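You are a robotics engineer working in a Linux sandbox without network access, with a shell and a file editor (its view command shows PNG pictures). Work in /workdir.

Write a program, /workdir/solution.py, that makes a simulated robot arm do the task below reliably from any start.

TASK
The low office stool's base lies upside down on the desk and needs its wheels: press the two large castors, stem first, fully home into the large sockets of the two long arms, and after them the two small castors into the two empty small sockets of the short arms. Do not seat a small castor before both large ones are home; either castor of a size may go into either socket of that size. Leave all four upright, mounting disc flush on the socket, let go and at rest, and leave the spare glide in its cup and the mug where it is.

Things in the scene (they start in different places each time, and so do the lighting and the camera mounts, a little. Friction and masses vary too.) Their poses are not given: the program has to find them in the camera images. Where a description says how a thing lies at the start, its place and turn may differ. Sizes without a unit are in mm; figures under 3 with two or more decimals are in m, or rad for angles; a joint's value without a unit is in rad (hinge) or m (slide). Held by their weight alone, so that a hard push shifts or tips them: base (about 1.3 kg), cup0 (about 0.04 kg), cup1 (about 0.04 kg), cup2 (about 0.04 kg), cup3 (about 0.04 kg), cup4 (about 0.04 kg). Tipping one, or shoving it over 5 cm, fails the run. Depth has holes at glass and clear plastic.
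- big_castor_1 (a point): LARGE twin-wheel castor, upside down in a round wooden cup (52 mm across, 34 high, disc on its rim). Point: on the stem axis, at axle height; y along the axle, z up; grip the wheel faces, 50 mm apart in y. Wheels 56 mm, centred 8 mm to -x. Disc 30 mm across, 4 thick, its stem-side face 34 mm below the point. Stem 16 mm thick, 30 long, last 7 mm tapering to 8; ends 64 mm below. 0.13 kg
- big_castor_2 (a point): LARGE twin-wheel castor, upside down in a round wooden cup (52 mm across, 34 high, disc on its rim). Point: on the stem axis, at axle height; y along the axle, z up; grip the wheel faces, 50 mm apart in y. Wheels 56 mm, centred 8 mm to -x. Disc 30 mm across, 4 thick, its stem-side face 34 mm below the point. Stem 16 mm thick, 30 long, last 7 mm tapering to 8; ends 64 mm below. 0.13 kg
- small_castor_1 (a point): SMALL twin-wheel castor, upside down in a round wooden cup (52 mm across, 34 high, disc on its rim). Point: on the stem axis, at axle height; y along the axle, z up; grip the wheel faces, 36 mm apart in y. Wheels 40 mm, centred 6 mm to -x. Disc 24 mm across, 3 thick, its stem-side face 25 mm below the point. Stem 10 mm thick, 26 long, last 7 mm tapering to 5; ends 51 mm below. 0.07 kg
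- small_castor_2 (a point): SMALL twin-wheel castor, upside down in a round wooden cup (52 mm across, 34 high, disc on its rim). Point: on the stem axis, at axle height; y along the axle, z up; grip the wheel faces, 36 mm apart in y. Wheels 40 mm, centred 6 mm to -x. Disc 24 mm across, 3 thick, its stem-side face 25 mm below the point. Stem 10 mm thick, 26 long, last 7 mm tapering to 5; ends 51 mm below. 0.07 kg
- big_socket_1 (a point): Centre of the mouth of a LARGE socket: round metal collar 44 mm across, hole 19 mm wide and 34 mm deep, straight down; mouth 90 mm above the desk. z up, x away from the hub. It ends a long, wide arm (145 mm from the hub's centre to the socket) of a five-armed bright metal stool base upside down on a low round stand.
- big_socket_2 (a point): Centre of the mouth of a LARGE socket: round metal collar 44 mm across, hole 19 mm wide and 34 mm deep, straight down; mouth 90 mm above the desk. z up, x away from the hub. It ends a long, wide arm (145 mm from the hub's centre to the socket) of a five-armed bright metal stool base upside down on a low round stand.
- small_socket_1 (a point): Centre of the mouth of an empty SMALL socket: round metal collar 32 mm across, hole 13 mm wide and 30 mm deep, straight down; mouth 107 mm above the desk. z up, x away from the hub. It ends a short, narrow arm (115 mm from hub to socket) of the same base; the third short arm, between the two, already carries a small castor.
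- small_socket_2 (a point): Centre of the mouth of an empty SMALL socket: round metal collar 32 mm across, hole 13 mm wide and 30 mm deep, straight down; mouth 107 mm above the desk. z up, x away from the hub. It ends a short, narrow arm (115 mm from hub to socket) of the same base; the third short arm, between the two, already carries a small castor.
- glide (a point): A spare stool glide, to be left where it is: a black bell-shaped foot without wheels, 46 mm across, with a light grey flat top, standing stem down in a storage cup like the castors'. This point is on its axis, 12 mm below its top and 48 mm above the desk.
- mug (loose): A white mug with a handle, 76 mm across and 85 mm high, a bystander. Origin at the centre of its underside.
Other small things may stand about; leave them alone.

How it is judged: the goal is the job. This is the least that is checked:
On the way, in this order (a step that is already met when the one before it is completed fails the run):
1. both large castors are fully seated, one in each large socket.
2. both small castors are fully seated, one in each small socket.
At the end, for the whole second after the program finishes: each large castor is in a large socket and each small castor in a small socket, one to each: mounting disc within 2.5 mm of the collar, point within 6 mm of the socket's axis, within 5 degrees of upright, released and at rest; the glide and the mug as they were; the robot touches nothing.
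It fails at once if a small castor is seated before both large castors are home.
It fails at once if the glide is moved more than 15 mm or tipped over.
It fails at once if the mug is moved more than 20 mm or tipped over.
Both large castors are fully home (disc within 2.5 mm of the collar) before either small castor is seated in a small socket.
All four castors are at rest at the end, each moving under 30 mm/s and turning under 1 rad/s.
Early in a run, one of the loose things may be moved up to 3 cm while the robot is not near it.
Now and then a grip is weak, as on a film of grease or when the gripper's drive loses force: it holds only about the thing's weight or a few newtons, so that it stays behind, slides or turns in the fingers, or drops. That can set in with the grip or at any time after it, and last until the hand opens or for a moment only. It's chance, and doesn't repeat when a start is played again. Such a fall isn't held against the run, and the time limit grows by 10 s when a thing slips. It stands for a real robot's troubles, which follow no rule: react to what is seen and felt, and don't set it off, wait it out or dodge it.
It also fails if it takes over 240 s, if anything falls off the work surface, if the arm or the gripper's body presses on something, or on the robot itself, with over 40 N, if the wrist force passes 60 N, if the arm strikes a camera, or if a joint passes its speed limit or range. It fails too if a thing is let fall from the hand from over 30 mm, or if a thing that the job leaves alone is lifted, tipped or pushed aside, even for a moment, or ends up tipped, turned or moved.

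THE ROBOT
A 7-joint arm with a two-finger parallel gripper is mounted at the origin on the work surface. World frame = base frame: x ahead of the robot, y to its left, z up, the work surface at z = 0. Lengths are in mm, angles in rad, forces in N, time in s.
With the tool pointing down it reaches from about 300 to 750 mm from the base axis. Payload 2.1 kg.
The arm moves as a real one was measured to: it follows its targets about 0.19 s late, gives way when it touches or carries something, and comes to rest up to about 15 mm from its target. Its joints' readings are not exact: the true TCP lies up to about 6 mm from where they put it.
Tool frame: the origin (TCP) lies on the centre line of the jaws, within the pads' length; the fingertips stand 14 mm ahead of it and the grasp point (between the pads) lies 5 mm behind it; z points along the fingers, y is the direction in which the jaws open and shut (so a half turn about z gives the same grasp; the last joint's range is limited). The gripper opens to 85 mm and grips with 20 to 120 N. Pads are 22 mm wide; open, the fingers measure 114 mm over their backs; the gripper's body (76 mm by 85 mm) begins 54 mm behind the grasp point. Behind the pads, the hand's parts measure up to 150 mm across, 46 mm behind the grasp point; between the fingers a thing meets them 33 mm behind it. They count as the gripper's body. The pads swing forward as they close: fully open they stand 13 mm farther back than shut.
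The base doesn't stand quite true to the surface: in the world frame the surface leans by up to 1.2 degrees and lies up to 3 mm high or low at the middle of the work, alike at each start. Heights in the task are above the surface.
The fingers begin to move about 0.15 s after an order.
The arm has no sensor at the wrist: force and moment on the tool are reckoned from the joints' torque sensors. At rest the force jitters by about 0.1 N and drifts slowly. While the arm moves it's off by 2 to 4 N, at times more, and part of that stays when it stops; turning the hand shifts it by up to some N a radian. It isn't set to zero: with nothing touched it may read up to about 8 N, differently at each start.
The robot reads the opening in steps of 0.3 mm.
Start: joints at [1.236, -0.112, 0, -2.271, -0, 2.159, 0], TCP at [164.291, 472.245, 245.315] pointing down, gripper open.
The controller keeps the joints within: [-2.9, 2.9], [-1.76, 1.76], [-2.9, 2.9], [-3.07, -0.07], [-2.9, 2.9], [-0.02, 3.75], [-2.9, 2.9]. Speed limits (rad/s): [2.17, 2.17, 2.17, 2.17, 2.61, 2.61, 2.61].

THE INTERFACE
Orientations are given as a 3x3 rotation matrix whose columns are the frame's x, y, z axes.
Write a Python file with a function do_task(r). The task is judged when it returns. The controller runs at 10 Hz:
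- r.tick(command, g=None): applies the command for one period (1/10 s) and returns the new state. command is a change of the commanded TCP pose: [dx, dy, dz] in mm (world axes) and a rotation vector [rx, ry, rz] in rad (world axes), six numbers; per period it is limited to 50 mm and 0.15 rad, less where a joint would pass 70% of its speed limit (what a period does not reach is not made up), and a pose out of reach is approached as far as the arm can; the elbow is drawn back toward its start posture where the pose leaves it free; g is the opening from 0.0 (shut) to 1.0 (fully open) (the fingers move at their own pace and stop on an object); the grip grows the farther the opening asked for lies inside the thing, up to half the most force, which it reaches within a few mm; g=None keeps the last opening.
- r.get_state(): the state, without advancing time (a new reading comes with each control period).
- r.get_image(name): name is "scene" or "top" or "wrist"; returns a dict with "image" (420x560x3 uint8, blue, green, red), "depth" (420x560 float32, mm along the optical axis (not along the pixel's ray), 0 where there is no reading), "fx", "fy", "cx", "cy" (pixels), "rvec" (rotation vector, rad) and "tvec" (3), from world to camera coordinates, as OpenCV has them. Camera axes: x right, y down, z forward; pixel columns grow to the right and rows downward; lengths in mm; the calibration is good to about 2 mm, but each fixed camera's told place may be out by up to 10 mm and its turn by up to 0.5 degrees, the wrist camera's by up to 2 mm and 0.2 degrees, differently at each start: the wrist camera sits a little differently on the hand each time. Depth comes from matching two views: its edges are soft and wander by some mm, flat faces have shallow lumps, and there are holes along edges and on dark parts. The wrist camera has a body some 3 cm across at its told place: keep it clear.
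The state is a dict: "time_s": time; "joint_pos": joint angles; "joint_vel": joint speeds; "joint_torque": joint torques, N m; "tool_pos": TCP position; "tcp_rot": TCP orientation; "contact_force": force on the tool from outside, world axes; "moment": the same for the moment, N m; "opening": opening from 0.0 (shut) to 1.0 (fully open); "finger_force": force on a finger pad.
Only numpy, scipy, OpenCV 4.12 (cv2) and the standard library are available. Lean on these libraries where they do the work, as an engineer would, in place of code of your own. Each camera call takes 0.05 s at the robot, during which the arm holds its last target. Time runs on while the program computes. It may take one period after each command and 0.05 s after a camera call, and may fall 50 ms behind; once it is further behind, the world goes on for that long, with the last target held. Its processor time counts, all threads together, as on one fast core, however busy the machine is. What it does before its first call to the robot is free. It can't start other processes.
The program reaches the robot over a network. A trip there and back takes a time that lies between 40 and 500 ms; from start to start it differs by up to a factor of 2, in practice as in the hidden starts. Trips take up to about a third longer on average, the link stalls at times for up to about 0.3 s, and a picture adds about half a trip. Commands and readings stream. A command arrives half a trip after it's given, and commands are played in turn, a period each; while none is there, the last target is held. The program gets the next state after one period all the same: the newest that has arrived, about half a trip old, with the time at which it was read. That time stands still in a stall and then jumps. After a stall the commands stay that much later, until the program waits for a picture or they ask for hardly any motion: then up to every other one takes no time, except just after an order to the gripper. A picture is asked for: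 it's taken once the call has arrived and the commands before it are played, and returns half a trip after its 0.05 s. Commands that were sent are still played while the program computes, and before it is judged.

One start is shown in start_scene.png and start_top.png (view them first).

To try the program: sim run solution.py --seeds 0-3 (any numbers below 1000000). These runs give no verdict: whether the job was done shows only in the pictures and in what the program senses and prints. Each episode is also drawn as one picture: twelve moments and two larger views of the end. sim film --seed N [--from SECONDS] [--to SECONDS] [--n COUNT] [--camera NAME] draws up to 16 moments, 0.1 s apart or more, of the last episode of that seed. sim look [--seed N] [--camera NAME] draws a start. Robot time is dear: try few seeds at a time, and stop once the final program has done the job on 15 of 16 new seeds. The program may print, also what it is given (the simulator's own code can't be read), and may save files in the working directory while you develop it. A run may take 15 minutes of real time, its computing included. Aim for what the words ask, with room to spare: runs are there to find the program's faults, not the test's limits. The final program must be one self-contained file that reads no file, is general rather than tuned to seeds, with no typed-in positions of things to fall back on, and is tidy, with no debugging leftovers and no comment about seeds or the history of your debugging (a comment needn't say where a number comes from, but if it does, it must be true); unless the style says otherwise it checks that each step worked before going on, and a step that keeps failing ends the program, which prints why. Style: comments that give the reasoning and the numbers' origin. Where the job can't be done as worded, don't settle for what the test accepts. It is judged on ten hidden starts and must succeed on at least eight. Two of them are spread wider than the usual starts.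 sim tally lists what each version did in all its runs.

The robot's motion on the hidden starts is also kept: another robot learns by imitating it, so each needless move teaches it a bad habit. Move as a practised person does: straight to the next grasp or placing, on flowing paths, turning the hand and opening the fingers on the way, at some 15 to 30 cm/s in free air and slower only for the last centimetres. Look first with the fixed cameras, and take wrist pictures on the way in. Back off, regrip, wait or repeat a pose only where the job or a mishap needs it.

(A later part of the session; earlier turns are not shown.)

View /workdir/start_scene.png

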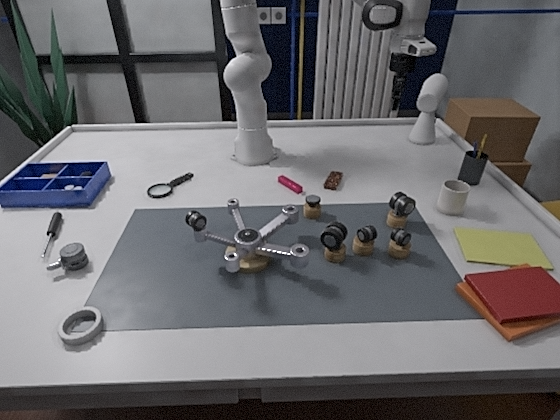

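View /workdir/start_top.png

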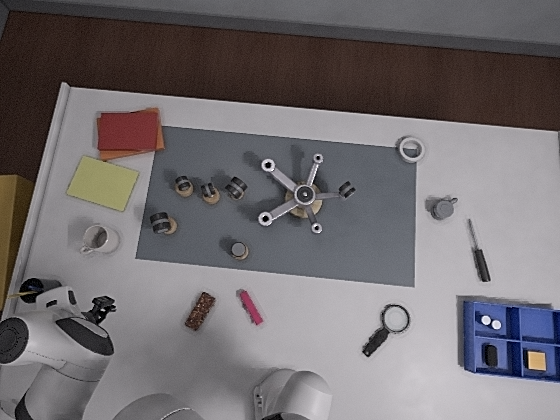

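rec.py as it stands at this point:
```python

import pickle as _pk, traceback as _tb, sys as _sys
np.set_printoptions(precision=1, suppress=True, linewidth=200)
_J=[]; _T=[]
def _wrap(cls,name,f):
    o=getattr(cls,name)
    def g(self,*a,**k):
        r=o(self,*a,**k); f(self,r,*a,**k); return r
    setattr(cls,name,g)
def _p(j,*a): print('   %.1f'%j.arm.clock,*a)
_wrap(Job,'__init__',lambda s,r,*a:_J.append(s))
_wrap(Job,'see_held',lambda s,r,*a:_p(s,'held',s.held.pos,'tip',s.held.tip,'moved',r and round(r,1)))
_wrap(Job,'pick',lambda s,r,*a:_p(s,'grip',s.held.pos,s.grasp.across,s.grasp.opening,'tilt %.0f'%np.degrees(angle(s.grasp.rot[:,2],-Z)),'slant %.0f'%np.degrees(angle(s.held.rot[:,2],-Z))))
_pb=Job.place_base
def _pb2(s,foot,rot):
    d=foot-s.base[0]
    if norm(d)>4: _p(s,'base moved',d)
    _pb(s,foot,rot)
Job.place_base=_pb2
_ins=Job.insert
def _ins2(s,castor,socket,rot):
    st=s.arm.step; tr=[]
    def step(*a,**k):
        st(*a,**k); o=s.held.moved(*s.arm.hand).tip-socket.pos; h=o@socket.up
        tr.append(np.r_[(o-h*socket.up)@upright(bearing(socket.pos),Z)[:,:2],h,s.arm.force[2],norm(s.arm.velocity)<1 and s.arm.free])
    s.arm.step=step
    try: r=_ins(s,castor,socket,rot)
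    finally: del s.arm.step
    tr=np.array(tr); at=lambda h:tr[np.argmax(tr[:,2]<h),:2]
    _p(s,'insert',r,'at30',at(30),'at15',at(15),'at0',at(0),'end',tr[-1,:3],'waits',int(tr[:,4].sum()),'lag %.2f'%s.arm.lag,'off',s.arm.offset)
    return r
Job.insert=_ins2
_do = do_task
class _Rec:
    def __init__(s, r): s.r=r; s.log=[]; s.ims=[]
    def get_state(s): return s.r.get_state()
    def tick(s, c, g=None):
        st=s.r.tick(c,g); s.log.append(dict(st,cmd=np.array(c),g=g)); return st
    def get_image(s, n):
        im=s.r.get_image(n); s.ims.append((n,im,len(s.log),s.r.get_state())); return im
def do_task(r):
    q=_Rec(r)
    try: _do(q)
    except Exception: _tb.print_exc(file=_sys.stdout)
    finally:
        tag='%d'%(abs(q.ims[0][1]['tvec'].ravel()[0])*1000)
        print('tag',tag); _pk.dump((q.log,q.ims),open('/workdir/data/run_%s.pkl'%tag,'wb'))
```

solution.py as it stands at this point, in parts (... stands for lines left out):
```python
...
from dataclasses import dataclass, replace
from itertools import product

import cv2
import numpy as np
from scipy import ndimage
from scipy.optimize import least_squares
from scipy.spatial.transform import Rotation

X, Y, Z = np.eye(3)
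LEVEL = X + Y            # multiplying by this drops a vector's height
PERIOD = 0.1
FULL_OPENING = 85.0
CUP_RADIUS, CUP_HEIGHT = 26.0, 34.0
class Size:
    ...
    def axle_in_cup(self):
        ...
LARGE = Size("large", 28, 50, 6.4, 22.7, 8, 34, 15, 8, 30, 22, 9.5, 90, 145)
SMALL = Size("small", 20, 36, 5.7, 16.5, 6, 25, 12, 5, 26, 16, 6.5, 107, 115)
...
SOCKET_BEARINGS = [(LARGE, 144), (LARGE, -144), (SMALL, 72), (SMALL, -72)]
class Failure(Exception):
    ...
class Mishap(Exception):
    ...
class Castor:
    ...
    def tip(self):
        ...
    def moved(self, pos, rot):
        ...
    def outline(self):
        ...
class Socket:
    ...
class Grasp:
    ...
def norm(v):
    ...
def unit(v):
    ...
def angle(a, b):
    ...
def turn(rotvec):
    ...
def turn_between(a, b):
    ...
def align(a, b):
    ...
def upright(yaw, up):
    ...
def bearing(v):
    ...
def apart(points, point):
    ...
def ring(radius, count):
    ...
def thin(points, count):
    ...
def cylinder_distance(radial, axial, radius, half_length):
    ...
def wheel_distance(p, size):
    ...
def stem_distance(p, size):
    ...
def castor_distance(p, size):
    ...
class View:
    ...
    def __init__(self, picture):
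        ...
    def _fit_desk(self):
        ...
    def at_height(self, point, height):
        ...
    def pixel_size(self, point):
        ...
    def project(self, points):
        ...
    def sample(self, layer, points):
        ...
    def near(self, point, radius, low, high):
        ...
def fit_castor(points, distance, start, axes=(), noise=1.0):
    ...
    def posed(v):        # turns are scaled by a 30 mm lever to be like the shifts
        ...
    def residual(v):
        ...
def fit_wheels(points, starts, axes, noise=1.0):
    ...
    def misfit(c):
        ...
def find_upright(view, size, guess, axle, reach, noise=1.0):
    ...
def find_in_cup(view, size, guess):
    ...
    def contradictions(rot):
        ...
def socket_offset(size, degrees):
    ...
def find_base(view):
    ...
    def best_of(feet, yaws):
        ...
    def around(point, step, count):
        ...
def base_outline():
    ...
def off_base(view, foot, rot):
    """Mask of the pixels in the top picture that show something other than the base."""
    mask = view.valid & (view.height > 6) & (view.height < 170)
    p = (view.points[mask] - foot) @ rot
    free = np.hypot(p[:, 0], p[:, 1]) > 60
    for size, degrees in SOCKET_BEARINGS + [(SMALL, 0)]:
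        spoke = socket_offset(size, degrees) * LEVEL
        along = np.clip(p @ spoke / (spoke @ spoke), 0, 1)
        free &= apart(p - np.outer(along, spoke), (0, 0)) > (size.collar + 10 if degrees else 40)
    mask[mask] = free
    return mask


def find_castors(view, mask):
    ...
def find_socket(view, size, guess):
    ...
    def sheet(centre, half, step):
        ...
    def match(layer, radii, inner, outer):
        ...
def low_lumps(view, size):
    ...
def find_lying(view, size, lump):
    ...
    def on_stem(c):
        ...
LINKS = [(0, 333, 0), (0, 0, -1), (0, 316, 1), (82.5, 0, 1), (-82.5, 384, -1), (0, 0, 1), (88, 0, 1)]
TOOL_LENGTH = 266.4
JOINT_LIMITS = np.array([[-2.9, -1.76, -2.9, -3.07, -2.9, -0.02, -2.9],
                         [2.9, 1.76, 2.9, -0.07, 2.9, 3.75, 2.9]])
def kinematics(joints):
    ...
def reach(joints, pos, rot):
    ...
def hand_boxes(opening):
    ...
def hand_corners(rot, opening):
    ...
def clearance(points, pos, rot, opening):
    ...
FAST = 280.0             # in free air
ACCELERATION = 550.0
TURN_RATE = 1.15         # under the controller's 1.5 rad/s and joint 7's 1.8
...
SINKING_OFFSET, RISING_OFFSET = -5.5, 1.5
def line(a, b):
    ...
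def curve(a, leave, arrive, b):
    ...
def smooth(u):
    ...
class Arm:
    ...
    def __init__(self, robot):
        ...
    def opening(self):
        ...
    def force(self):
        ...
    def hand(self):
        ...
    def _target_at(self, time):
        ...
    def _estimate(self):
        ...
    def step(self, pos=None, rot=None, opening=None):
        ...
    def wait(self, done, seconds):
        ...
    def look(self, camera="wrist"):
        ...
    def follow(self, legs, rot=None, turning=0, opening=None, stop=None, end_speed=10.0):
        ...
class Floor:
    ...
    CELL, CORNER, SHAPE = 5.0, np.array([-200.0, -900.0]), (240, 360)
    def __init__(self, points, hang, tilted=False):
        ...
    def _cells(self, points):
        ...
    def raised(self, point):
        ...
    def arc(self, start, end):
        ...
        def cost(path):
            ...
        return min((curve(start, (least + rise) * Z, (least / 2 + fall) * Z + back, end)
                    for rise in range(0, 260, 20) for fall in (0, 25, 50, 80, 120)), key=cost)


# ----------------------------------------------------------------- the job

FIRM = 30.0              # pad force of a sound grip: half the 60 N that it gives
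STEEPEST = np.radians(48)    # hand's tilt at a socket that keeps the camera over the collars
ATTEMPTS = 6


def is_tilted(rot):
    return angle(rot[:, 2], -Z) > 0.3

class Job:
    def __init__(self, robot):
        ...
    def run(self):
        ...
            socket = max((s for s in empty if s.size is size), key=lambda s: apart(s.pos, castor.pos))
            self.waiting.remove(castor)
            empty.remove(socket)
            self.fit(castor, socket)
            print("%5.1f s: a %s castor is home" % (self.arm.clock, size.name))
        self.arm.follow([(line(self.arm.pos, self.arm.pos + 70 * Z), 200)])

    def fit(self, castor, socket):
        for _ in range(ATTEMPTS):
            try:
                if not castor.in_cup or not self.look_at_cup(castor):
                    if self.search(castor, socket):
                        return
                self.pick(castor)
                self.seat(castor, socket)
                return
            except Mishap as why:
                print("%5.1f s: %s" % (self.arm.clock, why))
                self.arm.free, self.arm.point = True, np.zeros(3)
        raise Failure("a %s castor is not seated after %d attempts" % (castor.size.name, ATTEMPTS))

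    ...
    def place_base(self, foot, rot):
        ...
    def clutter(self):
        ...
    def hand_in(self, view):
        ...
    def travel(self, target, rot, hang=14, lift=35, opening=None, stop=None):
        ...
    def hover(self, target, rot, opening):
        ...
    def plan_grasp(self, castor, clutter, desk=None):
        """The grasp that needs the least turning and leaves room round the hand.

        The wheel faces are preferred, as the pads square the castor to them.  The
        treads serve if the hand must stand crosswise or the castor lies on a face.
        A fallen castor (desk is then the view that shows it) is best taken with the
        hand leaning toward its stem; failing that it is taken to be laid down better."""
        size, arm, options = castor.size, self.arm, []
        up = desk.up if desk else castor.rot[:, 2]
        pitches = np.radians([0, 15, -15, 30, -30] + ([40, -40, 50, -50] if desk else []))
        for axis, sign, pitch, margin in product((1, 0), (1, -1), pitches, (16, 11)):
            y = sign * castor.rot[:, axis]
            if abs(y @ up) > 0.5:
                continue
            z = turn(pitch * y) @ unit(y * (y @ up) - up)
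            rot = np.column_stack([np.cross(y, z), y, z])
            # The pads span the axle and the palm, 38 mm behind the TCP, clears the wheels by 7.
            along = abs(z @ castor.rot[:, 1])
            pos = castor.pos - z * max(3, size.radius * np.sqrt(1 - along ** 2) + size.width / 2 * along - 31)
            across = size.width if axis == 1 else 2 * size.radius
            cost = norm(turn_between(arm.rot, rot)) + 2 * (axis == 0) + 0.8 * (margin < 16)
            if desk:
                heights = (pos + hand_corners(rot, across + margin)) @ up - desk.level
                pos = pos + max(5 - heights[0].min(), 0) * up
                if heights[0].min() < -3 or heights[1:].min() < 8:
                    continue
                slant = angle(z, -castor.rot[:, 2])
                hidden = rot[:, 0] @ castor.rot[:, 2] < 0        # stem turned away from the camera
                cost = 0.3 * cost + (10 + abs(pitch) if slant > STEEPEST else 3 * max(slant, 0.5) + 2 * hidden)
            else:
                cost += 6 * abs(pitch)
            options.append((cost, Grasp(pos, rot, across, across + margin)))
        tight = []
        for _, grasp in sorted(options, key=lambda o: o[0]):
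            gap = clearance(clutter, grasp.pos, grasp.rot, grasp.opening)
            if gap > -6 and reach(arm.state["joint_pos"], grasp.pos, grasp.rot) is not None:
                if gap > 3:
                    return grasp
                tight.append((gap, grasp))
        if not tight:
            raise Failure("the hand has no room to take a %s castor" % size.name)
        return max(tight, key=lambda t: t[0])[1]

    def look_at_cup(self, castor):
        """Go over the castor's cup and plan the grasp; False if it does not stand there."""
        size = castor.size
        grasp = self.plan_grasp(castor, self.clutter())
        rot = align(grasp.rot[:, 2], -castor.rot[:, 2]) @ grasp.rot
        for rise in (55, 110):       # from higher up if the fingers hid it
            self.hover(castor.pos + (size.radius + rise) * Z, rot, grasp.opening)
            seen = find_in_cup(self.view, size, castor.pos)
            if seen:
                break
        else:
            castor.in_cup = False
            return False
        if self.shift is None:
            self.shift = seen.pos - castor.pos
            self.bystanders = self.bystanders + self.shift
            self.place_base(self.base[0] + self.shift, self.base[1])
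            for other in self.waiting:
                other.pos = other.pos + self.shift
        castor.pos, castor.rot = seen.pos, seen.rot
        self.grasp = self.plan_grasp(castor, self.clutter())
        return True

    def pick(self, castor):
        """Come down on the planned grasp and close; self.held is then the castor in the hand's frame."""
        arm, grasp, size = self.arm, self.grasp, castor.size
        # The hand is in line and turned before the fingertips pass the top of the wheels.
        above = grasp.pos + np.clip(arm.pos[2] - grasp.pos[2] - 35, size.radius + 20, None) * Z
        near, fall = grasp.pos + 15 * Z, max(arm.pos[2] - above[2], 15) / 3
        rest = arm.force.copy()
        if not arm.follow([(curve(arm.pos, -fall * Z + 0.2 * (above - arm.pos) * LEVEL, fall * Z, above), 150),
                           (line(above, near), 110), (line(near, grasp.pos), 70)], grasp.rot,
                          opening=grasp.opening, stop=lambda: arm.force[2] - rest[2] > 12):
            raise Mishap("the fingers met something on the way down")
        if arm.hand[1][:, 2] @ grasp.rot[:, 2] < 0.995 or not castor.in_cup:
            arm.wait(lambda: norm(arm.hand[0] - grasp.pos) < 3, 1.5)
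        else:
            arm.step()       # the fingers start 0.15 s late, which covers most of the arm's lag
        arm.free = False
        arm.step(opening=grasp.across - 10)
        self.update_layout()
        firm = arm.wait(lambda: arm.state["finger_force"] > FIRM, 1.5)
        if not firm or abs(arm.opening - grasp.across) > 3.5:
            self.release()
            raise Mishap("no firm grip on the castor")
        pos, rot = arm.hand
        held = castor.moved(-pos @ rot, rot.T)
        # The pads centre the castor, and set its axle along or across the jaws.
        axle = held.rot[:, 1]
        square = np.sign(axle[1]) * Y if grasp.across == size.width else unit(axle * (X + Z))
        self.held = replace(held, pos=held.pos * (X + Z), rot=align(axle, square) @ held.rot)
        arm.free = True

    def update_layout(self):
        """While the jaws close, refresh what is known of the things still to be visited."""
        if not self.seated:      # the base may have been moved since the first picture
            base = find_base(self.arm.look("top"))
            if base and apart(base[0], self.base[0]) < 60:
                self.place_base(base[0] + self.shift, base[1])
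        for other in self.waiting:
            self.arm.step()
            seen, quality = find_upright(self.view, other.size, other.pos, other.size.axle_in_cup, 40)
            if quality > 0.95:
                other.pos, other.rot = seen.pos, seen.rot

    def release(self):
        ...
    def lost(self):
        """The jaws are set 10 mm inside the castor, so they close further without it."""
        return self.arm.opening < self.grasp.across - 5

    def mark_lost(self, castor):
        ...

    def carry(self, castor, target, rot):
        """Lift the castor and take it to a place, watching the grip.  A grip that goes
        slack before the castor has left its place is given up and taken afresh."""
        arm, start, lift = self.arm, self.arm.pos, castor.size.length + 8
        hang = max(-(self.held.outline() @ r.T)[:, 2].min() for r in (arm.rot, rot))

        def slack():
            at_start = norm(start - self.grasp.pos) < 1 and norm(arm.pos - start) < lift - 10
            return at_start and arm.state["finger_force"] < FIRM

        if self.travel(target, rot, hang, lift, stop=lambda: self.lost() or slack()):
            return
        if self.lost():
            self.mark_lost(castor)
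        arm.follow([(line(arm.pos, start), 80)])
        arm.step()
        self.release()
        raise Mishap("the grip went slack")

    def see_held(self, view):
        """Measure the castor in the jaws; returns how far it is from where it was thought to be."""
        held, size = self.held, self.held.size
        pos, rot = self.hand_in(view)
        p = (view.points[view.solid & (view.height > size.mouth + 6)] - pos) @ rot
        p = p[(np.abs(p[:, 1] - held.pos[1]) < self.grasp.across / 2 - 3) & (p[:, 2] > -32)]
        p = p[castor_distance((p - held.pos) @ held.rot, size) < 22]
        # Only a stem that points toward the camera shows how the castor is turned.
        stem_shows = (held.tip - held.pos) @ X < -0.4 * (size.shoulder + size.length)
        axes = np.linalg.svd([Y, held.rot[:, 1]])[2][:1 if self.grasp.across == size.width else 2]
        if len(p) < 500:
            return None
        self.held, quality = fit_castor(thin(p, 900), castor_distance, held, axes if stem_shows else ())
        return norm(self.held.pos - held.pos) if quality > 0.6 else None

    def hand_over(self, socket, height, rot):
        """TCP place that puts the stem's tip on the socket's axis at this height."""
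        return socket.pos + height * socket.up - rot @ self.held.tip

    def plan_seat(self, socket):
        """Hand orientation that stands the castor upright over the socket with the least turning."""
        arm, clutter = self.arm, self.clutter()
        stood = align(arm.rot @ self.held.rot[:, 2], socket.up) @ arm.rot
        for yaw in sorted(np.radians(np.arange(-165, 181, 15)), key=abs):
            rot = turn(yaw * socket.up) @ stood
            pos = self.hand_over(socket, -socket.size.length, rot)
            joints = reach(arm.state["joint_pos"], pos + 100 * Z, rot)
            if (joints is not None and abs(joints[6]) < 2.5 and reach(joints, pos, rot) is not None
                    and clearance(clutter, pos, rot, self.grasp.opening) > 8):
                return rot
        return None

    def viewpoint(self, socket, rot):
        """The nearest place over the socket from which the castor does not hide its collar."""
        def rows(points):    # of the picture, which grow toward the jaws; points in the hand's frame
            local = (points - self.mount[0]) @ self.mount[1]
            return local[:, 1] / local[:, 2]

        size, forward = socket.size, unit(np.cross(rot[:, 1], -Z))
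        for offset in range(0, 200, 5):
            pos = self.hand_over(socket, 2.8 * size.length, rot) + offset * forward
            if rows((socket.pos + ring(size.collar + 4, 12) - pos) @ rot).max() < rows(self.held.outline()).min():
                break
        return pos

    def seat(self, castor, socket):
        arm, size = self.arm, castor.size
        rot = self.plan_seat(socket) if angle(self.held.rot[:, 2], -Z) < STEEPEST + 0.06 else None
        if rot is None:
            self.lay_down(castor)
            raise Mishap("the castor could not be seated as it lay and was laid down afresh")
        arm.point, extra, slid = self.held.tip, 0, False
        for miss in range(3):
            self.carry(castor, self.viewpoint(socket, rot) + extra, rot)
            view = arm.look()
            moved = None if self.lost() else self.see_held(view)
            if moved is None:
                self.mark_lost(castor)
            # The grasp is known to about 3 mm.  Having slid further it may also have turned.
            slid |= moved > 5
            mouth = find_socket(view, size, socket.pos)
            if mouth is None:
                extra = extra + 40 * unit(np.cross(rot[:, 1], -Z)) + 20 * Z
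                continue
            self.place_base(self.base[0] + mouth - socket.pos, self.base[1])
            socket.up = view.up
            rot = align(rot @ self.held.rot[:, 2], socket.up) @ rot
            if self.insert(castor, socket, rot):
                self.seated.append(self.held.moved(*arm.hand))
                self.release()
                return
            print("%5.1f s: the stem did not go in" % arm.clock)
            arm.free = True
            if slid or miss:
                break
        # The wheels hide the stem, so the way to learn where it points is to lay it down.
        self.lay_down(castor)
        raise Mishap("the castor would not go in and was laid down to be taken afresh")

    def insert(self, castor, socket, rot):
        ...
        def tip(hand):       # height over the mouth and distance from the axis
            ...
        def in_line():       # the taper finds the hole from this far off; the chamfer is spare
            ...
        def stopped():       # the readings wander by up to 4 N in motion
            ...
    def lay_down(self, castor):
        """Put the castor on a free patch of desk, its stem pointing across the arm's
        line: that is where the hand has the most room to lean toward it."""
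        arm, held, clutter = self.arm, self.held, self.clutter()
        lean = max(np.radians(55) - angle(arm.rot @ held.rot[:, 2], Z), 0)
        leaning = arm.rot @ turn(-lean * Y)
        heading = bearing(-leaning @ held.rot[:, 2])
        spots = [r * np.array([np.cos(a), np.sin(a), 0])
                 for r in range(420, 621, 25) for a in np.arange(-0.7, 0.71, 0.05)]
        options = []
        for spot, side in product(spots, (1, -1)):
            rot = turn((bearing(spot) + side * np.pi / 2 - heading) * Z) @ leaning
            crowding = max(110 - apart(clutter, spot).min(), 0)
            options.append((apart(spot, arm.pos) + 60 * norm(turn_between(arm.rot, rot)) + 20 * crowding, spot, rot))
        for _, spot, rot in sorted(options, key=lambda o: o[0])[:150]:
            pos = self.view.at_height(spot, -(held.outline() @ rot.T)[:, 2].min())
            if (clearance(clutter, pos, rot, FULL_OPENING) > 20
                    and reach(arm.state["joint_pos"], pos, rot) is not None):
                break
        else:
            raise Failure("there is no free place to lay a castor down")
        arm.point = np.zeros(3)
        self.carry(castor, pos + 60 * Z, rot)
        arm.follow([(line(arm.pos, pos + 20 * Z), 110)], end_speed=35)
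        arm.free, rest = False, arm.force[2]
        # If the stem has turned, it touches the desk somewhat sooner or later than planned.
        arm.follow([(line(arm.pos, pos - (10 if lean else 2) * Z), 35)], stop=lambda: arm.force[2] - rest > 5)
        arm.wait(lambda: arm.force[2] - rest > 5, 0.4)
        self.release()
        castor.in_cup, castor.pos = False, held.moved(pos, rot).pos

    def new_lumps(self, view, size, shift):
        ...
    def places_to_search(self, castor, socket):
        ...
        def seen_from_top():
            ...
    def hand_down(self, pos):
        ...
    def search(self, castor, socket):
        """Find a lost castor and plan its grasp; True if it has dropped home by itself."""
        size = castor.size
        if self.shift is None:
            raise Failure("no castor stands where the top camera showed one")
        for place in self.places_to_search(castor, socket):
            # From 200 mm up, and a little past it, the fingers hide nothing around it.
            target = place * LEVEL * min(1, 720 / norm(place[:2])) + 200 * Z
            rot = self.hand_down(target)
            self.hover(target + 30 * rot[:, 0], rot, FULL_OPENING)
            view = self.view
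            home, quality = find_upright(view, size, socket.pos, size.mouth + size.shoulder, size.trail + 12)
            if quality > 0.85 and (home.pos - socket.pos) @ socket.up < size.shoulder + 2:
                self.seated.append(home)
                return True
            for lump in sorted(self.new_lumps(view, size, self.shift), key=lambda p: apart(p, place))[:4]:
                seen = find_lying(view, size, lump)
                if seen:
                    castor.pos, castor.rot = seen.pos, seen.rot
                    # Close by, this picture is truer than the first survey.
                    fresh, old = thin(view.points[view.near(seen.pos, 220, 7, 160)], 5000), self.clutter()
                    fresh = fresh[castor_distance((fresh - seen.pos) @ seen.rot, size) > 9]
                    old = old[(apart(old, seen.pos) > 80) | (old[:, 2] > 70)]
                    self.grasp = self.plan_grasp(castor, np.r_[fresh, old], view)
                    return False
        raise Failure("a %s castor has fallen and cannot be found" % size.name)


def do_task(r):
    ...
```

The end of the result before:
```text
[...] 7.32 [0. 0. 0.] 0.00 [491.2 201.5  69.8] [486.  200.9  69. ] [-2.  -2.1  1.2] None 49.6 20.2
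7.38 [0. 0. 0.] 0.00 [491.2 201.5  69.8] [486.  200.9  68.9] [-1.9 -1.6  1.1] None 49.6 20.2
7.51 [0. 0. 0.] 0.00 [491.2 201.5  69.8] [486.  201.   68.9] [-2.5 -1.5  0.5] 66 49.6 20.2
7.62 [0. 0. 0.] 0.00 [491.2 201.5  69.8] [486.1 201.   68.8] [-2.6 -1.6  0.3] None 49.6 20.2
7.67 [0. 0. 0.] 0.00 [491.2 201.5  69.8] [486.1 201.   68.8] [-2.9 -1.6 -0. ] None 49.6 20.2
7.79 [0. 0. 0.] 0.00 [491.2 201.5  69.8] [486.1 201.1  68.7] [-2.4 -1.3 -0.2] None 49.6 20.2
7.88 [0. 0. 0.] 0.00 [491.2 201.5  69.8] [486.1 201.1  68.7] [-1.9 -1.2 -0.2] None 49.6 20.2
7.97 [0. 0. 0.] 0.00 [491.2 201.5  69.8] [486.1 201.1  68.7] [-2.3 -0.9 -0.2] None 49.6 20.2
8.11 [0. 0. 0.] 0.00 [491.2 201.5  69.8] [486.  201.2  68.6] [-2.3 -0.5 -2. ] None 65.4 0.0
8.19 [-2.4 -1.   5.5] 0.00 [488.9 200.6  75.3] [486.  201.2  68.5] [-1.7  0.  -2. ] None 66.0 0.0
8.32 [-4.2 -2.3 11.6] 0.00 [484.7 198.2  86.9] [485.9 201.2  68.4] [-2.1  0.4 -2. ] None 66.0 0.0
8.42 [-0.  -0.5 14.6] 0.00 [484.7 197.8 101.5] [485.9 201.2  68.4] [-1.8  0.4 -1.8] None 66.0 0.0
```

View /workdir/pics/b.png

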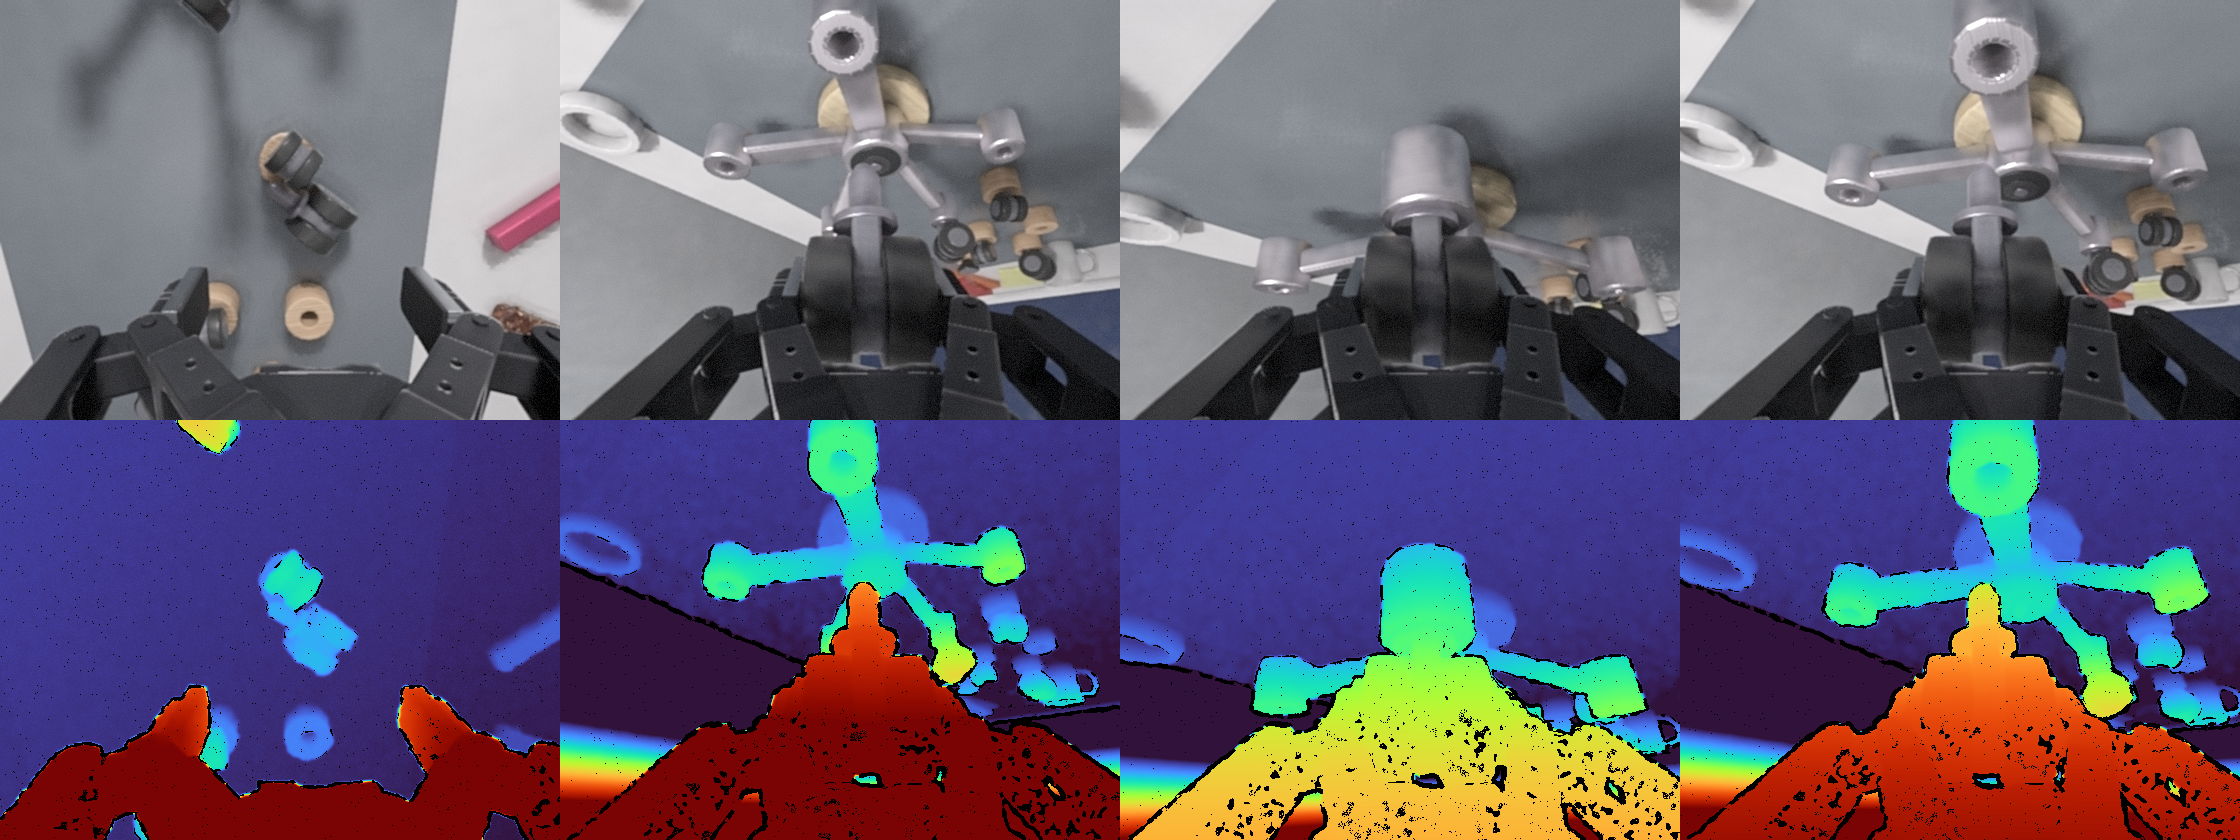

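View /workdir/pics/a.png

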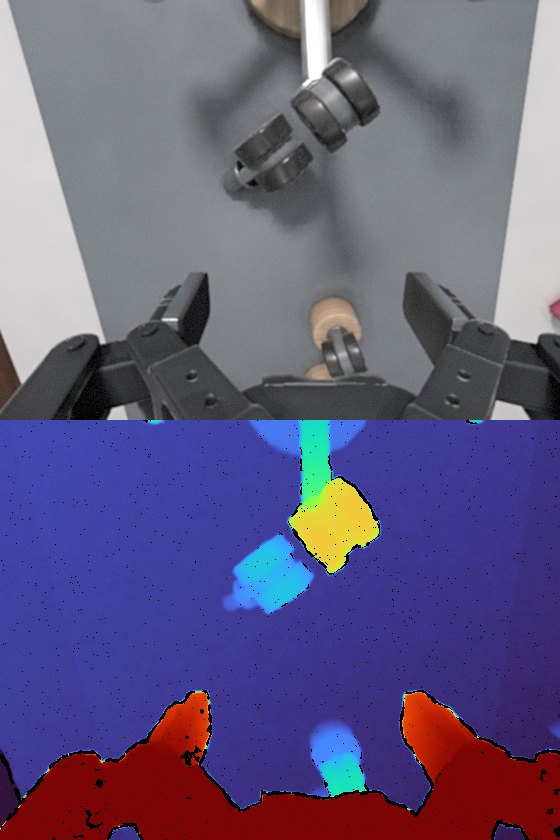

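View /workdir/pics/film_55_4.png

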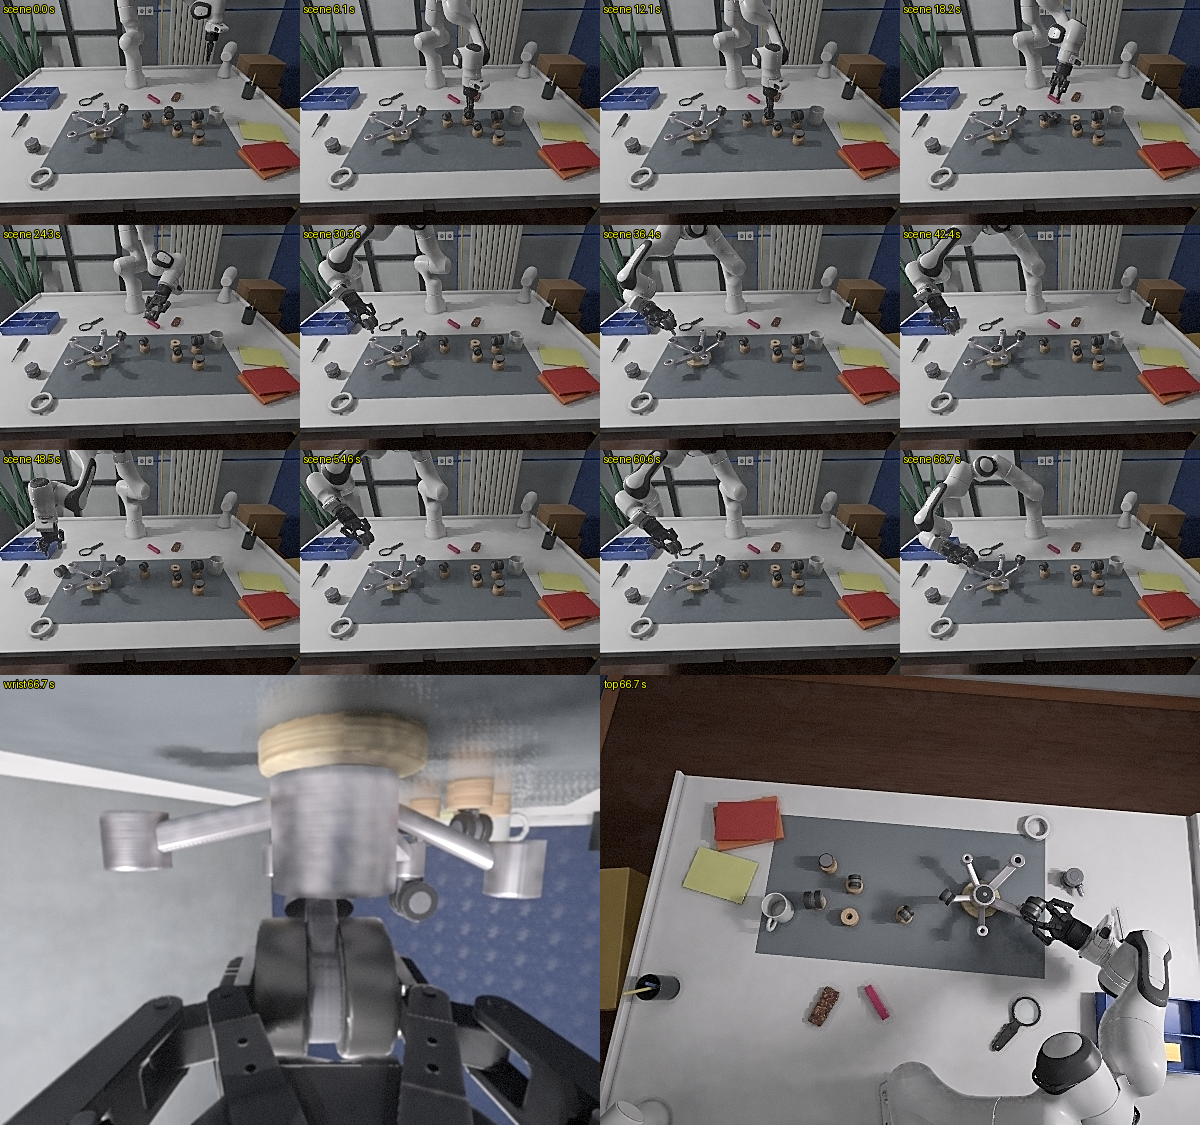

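```bash
cd /workdir; cat > t5.py <<'E'
from solution import *
import pickle
np.set_printoptions(precision=1,suppress=True,linewidth=200)
log,ims=pickle.load(open('data/run_78351.pkl','rb'))
class R:
    i=0
    def get_state(s): return ims[1][3]
    def get_image(s,n): s.i+=1; return ims[s.i-1][1]
j=Job(R());c=j.clutter()
img=np.zeros((500,800,3),np.uint8)
for p in c[np.argsort(c[:,2])]:
    cv2.circle(img,(int((800-p[1])/2),int((900-p[0])/2)),1,(255,255,255) if p[2]>20 else (0,0,255),-1)
cv2.imwrite('pics/a.png',img);print(len(c),log[-1]['joint_pos'])
E
python3 t5.py
```

View /workdir/pics/a.png

```text
21459 [ 0.1  0.8 -0.2 -1.5 -0.2  1.8 -0.5]
```

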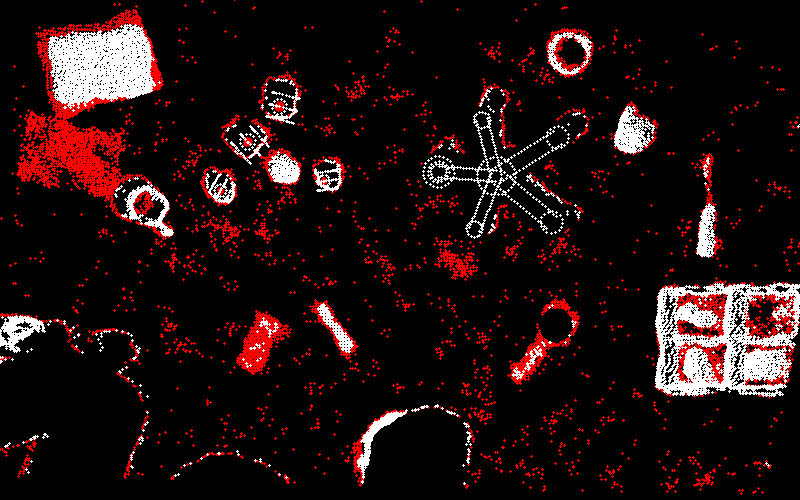

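```bash
cd /workdir; python3 - <<'E'
s=open('solution.py').read()
def rep(a,b):
    global s
    assert s.count(a)==1,(s.count(a),a); s=s.replace(a,b)
def between(a,b,new):
    global s
    i=s.index(a);j=s.index(b,i);s=s[:i]+new+s[j:]
rep('''    mask = view.valid & (view.height > 6) & (view.height < 170)
''','''    steady = cv2.medianBlur(np.nan_to_num(view.height).astype(np.float32), 5)
    mask = view.valid & (steady > 8) & (view.height < 170)       # the depth's noise is 2 mm
''')
between('''        arm.free = False
        arm.step(opening=grasp.across - 10)''','''    def update_layout''','''        self.grip(castor, self.update_layout)

    def grip(self, castor, meanwhile=None):
        """Close the jaws, afresh if they hold weakly; self.held is then the castor in the hand's frame."""
        arm, grasp = self.arm, self.grasp
        for _ in range(3):
            arm.free = False
            arm.step(opening=grasp.across - 10)      # deep enough inside for the full 60 N
            if meanwhile:
                meanwhile, _ = None, meanwhile()
            arm.wait(lambda: arm.opening < grasp.across + 2 or arm.state["finger_force"] > FIRM, 1.5)
            firm = arm.wait(lambda: arm.state["finger_force"] > FIRM, 0.3)
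            on_castor = abs(arm.opening - grasp.across) < 3.5
            if firm and on_castor:
                break
            self.release()
            if not on_castor:
                raise Mishap("the jaws did not close on the castor")
            print("%5.1f s: the grip is weak" % arm.clock)
        else:
            raise Mishap("no firm grip on the castor")
        pos, rot = arm.hand
        held = castor.moved(-pos @ rot, rot.T)
        # The pads centre the castor, and set its axle along or across the jaws.
        axle = held.rot[:, 1]
        square = np.sign(axle[1]) * Y if grasp.across == castor.size.width else unit(axle * (X + Z))
        self.held = replace(held, pos=held.pos * (X + Z), rot=align(axle, square) @ held.rot)
        arm.free = True

''')
rep('''        self.grip(castor, self.update_layout)

    def grip(self, castor, meanwhile=None):''','''        arm.free = False
        arm.step(opening=grasp.across - SQUEEZE)
        self.update_layout()
        self.grip(castor)

    def grip(self, castor):''')
rep('''            arm.step(opening=grasp.across - 10)      # deep enough inside for the full 60 N
            if meanwhile:
                meanwhile, _ = None, meanwhile()
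''','''            arm.step(opening=grasp.across - SQUEEZE)
''')
rep('''"""Come down on the planned grasp and close; self.held is then the castor in the hand's frame."""''','''"""Come down on the planned grasp and take hold."""''')
rep('''STEEPEST =''','''SQUEEZE = 10.0           # the jaws are set this far inside the castor, for the full force
STEEPEST =''')
rep('''        """The jaws are set 10 mm inside the castor, so they close further without it."""
        return self.arm.opening < self.grasp.across - 5''','''        return self.arm.opening < self.grasp.across - SQUEEZE / 2''')
between('''        def slack():''','''    def hand_over''','''        def slack():
            at_start = norm(start - self.grasp.pos) < 1 and norm(arm.pos - start) < lift + 8
            return at_start and arm.state["finger_force"] < FIRM

        for _ in range(3):
            if self.travel(target, rot, hang, lift, stop=lambda: self.lost() or slack()):
                return
            if self.lost():
                self.mark_lost(castor)
            print("%5.1f s: the grip went slack" % arm.clock)
            arm.follow([(line(arm.pos, start), 80)], self.grasp.rot)
            arm.step()
            self.release()
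            self.grip(castor)
        self.release()
        raise Mishap("the grip keeps going slack")

    def see_held(self, view, over_socket=False):
        """Measure the castor in the jaws; returns how far it is from where it was
        thought to be, or None if it is not there."""
        held, size = self.held, self.held.size
        pos, rot = self.hand_in(view)
        p = (view.points[view.solid & (view.height > size.mouth + 6)] - pos) @ rot
        p = p[(np.abs(p[:, 1] - held.pos[1]) < self.grasp.across / 2 - 3) & (p[:, 2] > -32)]
        wheels = thin(p[wheel_distance((p - held.pos) @ held.rot, size) < 15], 700)
        if len(wheels) < 500:
            return None
        seen, quality = fit_castor(wheels, wheel_distance, held)
        if quality < 0.6:
            return None
        # Only a bare stem that points toward the camera shows how the castor is turned.
        local = (p - seen.pos) @ seen.rot
        stem = p[(stem_distance(local, size) < 8) & (local[:, 2] < -size.shoulder - 3)]
        if over_socket and len(stem) > 150:
            axes = np.linalg.svd([Y, held.rot[:, 1]])[2][:1 if self.grasp.across == size.width else 2]
            wheels = wheels[np.abs(wheel_distance((wheels - seen.pos) @ seen.rot, size)) < 2]
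            seen = fit_castor(np.r_[wheels, thin(stem, 300)], castor_distance, seen, axes)[0]
        self.held = seen
        return norm(seen.pos - held.pos)

''')
rep("over_socket=False","stem_bare=False");rep("if over_socket and","if stem_bare and")
rep("else self.see_held(view)\n","else self.see_held(view, stem_bare=True)\n")
between('''    def viewpoint''','''    def seat(''','''    def viewpoint(self, socket, rot, height):
        """The nearest place with the tip this high from which the socket's collar
        shows between the picture's upper edge and the castor."""
        def rows(points):    # as tangents, growing toward the jaws; points in the hand's frame
            local = (points - self.mount[0]) @ self.mount[1]
            return local[:, 1] / local[:, 2]

        forward, edge = unit(np.cross(rot[:, 1], -Z)), -self.view.centre[1] / self.view.focal[1]
        for offset in sorted(range(-150, 200, 5), key=abs):
            pos = self.hand_over(socket, height, rot) + offset * forward
            collar = rows((socket.pos + ring(socket.size.collar + 4, 12) - pos) @ rot)
            if 0.75 * edge < collar.min() and collar.max() < rows(self.held.outline()).min():
                return pos
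        return self.hand_over(socket, height, rot)

''')
rep('''        arm.point, extra, slid = self.held.tip, 0, False
        for miss in range(3):
            self.carry(castor, self.viewpoint(socket, rot) + extra, rot)''','''        arm.point, height, slid = self.held.tip, 2.8 * size.length, False
        for miss in range(3):
            self.carry(castor, self.viewpoint(socket, rot, height), rot)''')
rep('''                extra = extra + 40 * unit(np.cross(rot[:, 1], -Z)) + 20 * Z
''','''                height += 70     # the base has been moved, so the castor hides the socket
''')
between('''        lean = max(np.radians(55)''','''        heading =''','''        # The hand leans until the stem is 55 degrees from upright, which leaves the
        # wheels about 15 mm to roll down, toward the camera unless it points the other way.
        lean = max(np.radians(55) - angle(held.rot[:, 2], -Z), 0)
        leaning = align(arm.rot[:, 2], -Z) @ arm.rot @ turn((lean if held.rot[0, 2] < -0.1 else -lean) * Y)
''')
rep('''        options = []
        for spot, side in product(spots, (1, -1)):
''','''        crowding = np.maximum(110 - cKDTree(clutter * LEVEL).query(spots)[0], 0)
        options = []
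        for (spot, crowded), side in product(zip(spots, crowding), (1, -1)):
''')
rep('''            crowding = max(110 - apart(clutter, spot).min(), 0)
''','')
rep("+ 20 * crowding, spot","+ 20 * crowded, spot")
rep("from scipy.spatial.transform","from scipy.spatial import cKDTree\nfrom scipy.spatial.transform")
rep("sorted(options, key=lambda o: o[0])[:150]:","sorted(options, key=lambda o: o[0]):")
rep('''    def fit(self, castor, socket):
''','''    def fit(self, castor, socket):
        self.cup = castor.pos
''')
rep('''        castor.pos, castor.rot = seen.pos, seen.rot
        self.grasp = self.plan_grasp(castor, self.clutter())
        return True
''','''        self.plan_from_cup(castor, seen)
        return True

    def plan_from_cup(self, castor, seen):
        castor.pos, castor.rot, castor.in_cup, self.cup = seen.pos, seen.rot, True, seen.pos
        self.grasp = self.plan_grasp(castor, self.clutter())
''')
rep('''            for lump in sorted(self.new_lumps(view''','''            seen = find_in_cup(view, size, self.cup)
            if seen:
                self.plan_from_cup(castor, seen)
                return False
            for lump in sorted(self.new_lumps(view''')
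open('solution.py','w').write(s)
r=open('rec.py').read().replace("lambda s,r,*a:_p(s,'held'","lambda s,r,*a,**k:_p(s,'held'");open('rec.py','w').write(r)
E
cat solution.py rec.py drop.py > devd.py; sim run devd.py --seeds 0,4,6
```

```text
seed 0: ran (163.02 s, 2.08 s of it while the program computed)
  peaks (forces smoothed over 0.04 s; joint_speed as a share of its limit): {'wrist_N': 8.1, 'joint_speed': 0.53}
  printed:
       4.3 base moved [-2.5  2.4  4. ]
       5.9 base moved [  3.3 -18.2   0.5]
       6.4 grip [-1.8 -0.   3. ] 50 66 tilt 1 slant 0
       7.1 DROP at [666.5 198.6 172.5]
      8.1 s: the castor slipped out of the fingers
          lump [ 555.7 -166.    70.6] None
          lump [ 600.  -201.7   71.8] None
          lump [614.1 -41.6  57.1] None
          lump [631.8 -30.9  57.6] None
          lump [631.8 -38.9  57.4] (array([631.8, -37.7,  31.5]), 'stem', array([-1.3, -9.8, -1.4]), 'axle', array([-9.9,  1.3, -0.2]))
       25.0 grip [ 1.1 -0.   5.7] 50 66 tilt 51 slant 31
       31.0 held [ 3.6 -1.8  6.1] tip [-22.3  -1.8  65.2] moved 3.1
       31.0 base moved [ 0.7 -5.9 -4.8]
       34.8 held [ 3.6 -1.8  6.2] tip [-22.3  -1.8  65.3] moved 0.1
       34.8 insert True at30 [1.5 5.9] at15 [1.2 4.7] at0 [0.6 0.6] end [ -0.    0.8 -22.2] waits 6 lag 0.73 off [-6.   4.4  1.6]
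     35.3 s: a large castor is home
       41.8 grip [ 3.5 -0.  -0.4] 50 66 tilt 1 slant 1
       42.8 DROP at [613.  171.9 189.6]
     43.9 s: the castor slipped out of the fingers
          lump [523.3  52.9  52.2] (array([524.2,  54.6,  26.9]), 'stem', array([ 4.6,  8.9, -0.2]), 'axle', array([  0.1,  -0.3, -10. ]))
       54.2 grip [3.7 0.  7.5] 56 72 tilt 50 slant 39
       60.0 held [ 9.9 -2.5  5.5] tip [-30.1   4.5  55.6] moved 7.0
       60.0 base moved [ 7.2 -3.7  3.5]
       63.1 held [ 9.8 -1.8  5.5] tip [-30.2   5.2  55.6] moved 0.8
       63.1 insert True at30 [-0.4 -4.2] at15 [ 0.  -2.4] at0 [ 0.3 -0.7] end [ -1.3   0.1 -27.4] waits 0 lag 0.66 off [-7.3  0.4  2.7]
     63.7 s: a large castor is home
       69.5 grip [-0.1 -0.   1. ] 36 52 tilt 1 slant 0
       70.8 DROP at [617.7 -53.9 223. ]
     72.0 s: the castor slipped out of the fingers
          lump [ 618.4 -117.1   40.6] (array([ 618.6, -117.1,   22.6]), 'stem', array([ 5.6,  8.2, -1.1]), 'axle', array([ 8.3, -5.6,  0.2]))
       84.2 grip [1.  0.  4.7] 36 52 tilt 41 slant 126
     90.5 s: the castor could not be seated as it lay and was laid down afresh
          lump [446.7  -5.   39.8] (array([446.8,  -6.9,  21.8]), 'stem', array([ 0.8,  9.9, -1.1]), 'axle', array([10. , -0.8,  0.2]))
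       95.8 grip [-2.6 -0.   1.3] 36 52 tilt 1 slant 85
     98.4 s: the castor could not be seated as it lay and was laid down afresh
          lump [444.    2.4  39.8] (array([444. ,   0.5,  21.9]), 'stem', array([-0.1,  9.9, -1.1]), 'axle', array([10. ,  0.1,  0.2]))
       104.7 grip [2.3 0.  4.4] 36 52 tilt 39 slant 45
       110.3 held [ 2.2 -1.4  8. ] tip [-29.7  -1.4  48.3] moved 3.8
       110.3 base moved [ 1.   8.  -0.6]
       114.1 held [ 2.1 -1.5  7.9] tip [-29.7  -1.5  48.2] moved 0.1
       114.1 insert True at30 [-3.9 -1.3] at15 [-3.4 -3.8] at0 [-3.3 -3.1] end [ -0.3  -2.3 -22.3] waits 10 lag 0.66 off [-7.9  0.3  0.3]
    114.7 s: a small castor is home
       120.5 grip [-0.1 -0.   1.7] 36 52 tilt 1 slant 0
       121.1 DROP at [519.6 322.1 121.8]
    122.1 s: the castor slipped out of the fingers
          lump [524.4 253.9  36.7] None
          lump [524.7 249.1  35.7] (array([522.5, 248.2,  17.5]), 'stem', array([-3.9,  9.2, -0.4]), 'axle', array([  0.4,  -0.2, -10. ]))
       132.5 grip [-1.2  0.   6. ] 40 56 tilt 16 slant 104
    135.9 s: the castor could not be seated as it lay and was laid down afresh
          lump [423.7 263.1  36.1] (array([420.9, 262.5,  17.7]), 'stem', array([-8.3,  5.5, -0.3]), 'axle', array([-0.3,  0.1, 10. ]))
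       141.0 grip [ 1.1 -0.   1.9] 40 56 tilt 1 slant 89
    144.0 s: the castor could not be seated as it lay and was laid down afresh
          lump [425.1 251.2  36. ] (array([428.3, 251.7,  17.7]), 'stem', array([-3.2,  9.5, -0.3]), 'axle', array([  0.1,  -0.3, -10. ]))
       150.8 grip [5.  0.  5.3] 40 56 tilt 49 slant 39
       156.0 held [ 5.9 -2.3  8.9] tip [-26.6  -2.2  48.7] moved 4.4
       160.0 held [ 5.9 -1.5  8.9] tip [-26.6  -1.3  48.7] moved 0.9
       160.0 insert True at30 [-5.9  4.3] at15 [-6.6  1.4] at0 [-4.6 -2.6] end [ -1.   -2.  -19.7] waits 11 lag 0.64 off [-10.1  -1.5  -0.2]
    160.7 s: a small castor is home
    tag 78351
seed 4: ran (59.17 s, 1.99 s of it while the program computed)
  peaks (forces smoothed over 0.04 s; joint_speed as a share of its limit): {'wrist_N': 8.94, 'joint_speed': 0.3}
  printed:
       3.9 base moved [8.1 2.  9.7]
       5.5 base moved [ 17.7 -10.2  -0.1]
       6.0 grip [ 0.1 -0.   3.2] 50 66 tilt 1 slant 1
       8.0 DROP at [ 506.9 -186.4  264.3]
      9.2 s: the castor slipped out of the fingers
          lump [ 557.6 -121.4   68. ] None
          lump [ 613.8 -134.8   69.4] None
          lump [ 556.1 -236.9   72. ] None
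          lump [ 369.1 -257.    57.2] None
          lump [ 555.3 -235.3   71. ] None
          lump [ 368.  -260.4   57. ] (array([ 364.2, -258.8,   31. ]), 'stem', array([-5.2, -8.4, -1.5]), 'axle', array([-8.5,  5.3, -0.2]))
       17.9 base moved [-1.1 -4.   0.2]
       18.4 grip [-0.4  0.   4. ] 50 66 tilt 2 slant 81
     21.1 s: the castor could not be seated as it lay and was laid down afresh
          lump [ 349.4 -269.8   57.8] (array([ 350.2, -268. ,   31.9]), 'stem', array([-5.9, -7.9, -1.5]), 'axle', array([-8.,  6., -0.]))
     27.6 s: the grip is weak
       28.3 grip [ 0.5 -0.   2.8] 50 66 tilt 1 slant 81
     30.9 s: the castor could not be seated as it lay and was laid down afresh
          lump [ 348.2 -269.7   57.7] (array([ 349.1, -268.2,   31.7]), 'stem', array([-6.1, -7.8, -1.5]), 'axle', array([-7.9,  6.1, -0.1]))
     37.8 s: the grip is weak
       38.5 grip [-0.5 -0.   2. ] 50 66 tilt 1 slant 81
     41.1 s: the castor could not be seated as it lay and was laid down afresh
          lump [ 347.5 -270.    57.6] (array([ 348.3, -268.3,   31.8]), 'stem', array([-6.1, -7.8, -1.5]), 'axle', array([-7.9,  6.1, -0.1]))
       46.7 grip [-1.2 -0.   2.2] 50 66 tilt 1 slant 81
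     49.3 s: the castor could not be seated as it lay and was laid down afresh
          lump [ 347.8 -271.1   57.6] (array([ 348.4, -269.3,   31.7]), 'stem', array([-6. , -7.8, -1.5]), 'axle', array([-7.9,  6.1, -0.1]))
       54.7 grip [-1.1 -0.   2. ] 50 66 tilt 1 slant 81
     57.4 s: the castor could not be seated as it lay and was laid down afresh
    Stopped: a large castor is not seated after 6 attempts
    tag 41927
seed 6: ran (66.07 s, 2.57 s of it while the program computed)
  peaks (forces smoothed over 0.04 s; joint_speed as a share of its limit): {'wrist_N': 8.55, 'joint_speed': 0.61}
  printed:
       3.8 base moved [6.6 0.5 3. ]
       5.5 base moved [25.9  0.2 -0.3]
       6.0 grip [0.5 0.  3.6] 50 66 tilt 1 slant 1
       7.6 DROP at [ 544.5 -129.4  236.3]
      8.5 s: the castor slipped out of the fingers
          lump [ 502.1 -182.8   71.2] None
          lump [ 459.9 -221.    71.5] None
          lump [ 482.5 -273.2   73.1] None
          lump [ 503.3 -182.7   70.4] None
          lump [ 484.3 -273.9   73. ] None
          lump [ 459.8 -220.9   71.1] None
          lump [ 501.6 -183.7   71. ] None
          lump [ 460.6 -220.5   71.8] None
          lump [ 482.4 -271.7   73.3] None
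          lump [ 540.7 -264.4   68.9] None
          lump [ 483.7 -272.3   71.9] None
          lump [ 459.5 -223.    71.2] None
          lump [ 501.1 -181.8   71.2] None
          lump [598.3  29.7  56.9] (array([597.7,  31.9,  31.3]), 'stem', array([ 5.7,  8.1, -1.7]), 'axle', array([ 8.2, -5.7,  0.1]))
       27.9 grip [-0.9  0.   3.6] 50 66 tilt 1 slant 81
     31.1 s: the castor could not be seated as it lay and was laid down afresh
          lump [591.4 -28.8  57.4] (array([591.1, -26.9,  31.5]), 'stem', array([ 0.7,  9.8, -1.8]), 'axle', array([10. , -0.7,  0.2]))
       36.4 grip [-0.7  0.   1.8] 50 66 tilt 1 slant 80
     39.1 s: the castor could not be seated as it lay and was laid down afresh
          lump [588.9 -35.   57.3] (array([588.7, -33.1,  31.5]), 'stem', array([ 0.7,  9.8, -1.8]), 'axle', array([10. , -0.7,  0.1]))
       45.0 grip [-0.7 -0.   2. ] 50 66 tilt 1 slant 80
     47.6 s: the castor could not be seated as it lay and was laid down afresh
          lump [587.2 -36.2  57.4] (array([587.2, -34.1,  31.5]), 'stem', array([ 0.5,  9.8, -1.8]), 'axle', array([10. , -0.5,  0. ]))
       53.4 grip [-0.4 -0.   3.5] 50 66 tilt 1 slant 80
     56.0 s: the castor could not be seated as it lay and was laid down afresh
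          lump [587.7 -36.2  57.4] (array([587.2, -34.4,  31.6]), 'stem', array([ 0.4,  9.8, -1.8]), 'axle', array([10. , -0.4,  0.1]))
       61.8 grip [-0.3 -0.   2. ] 50 66 tilt 1 slant 80
     64.4 s: the castor could not be seated as it lay and was laid down afresh
    Stopped: a large castor is not seated after 6 attempts
    tag 47775
seed 0 drawn, picture: /workdir/pics/film_58_0.png
seed 4 drawn, picture: /workdir/pics/film_58_4.png
seed 6 drawn, picture: /workdir/pics/film_58_6.png
3 run
```

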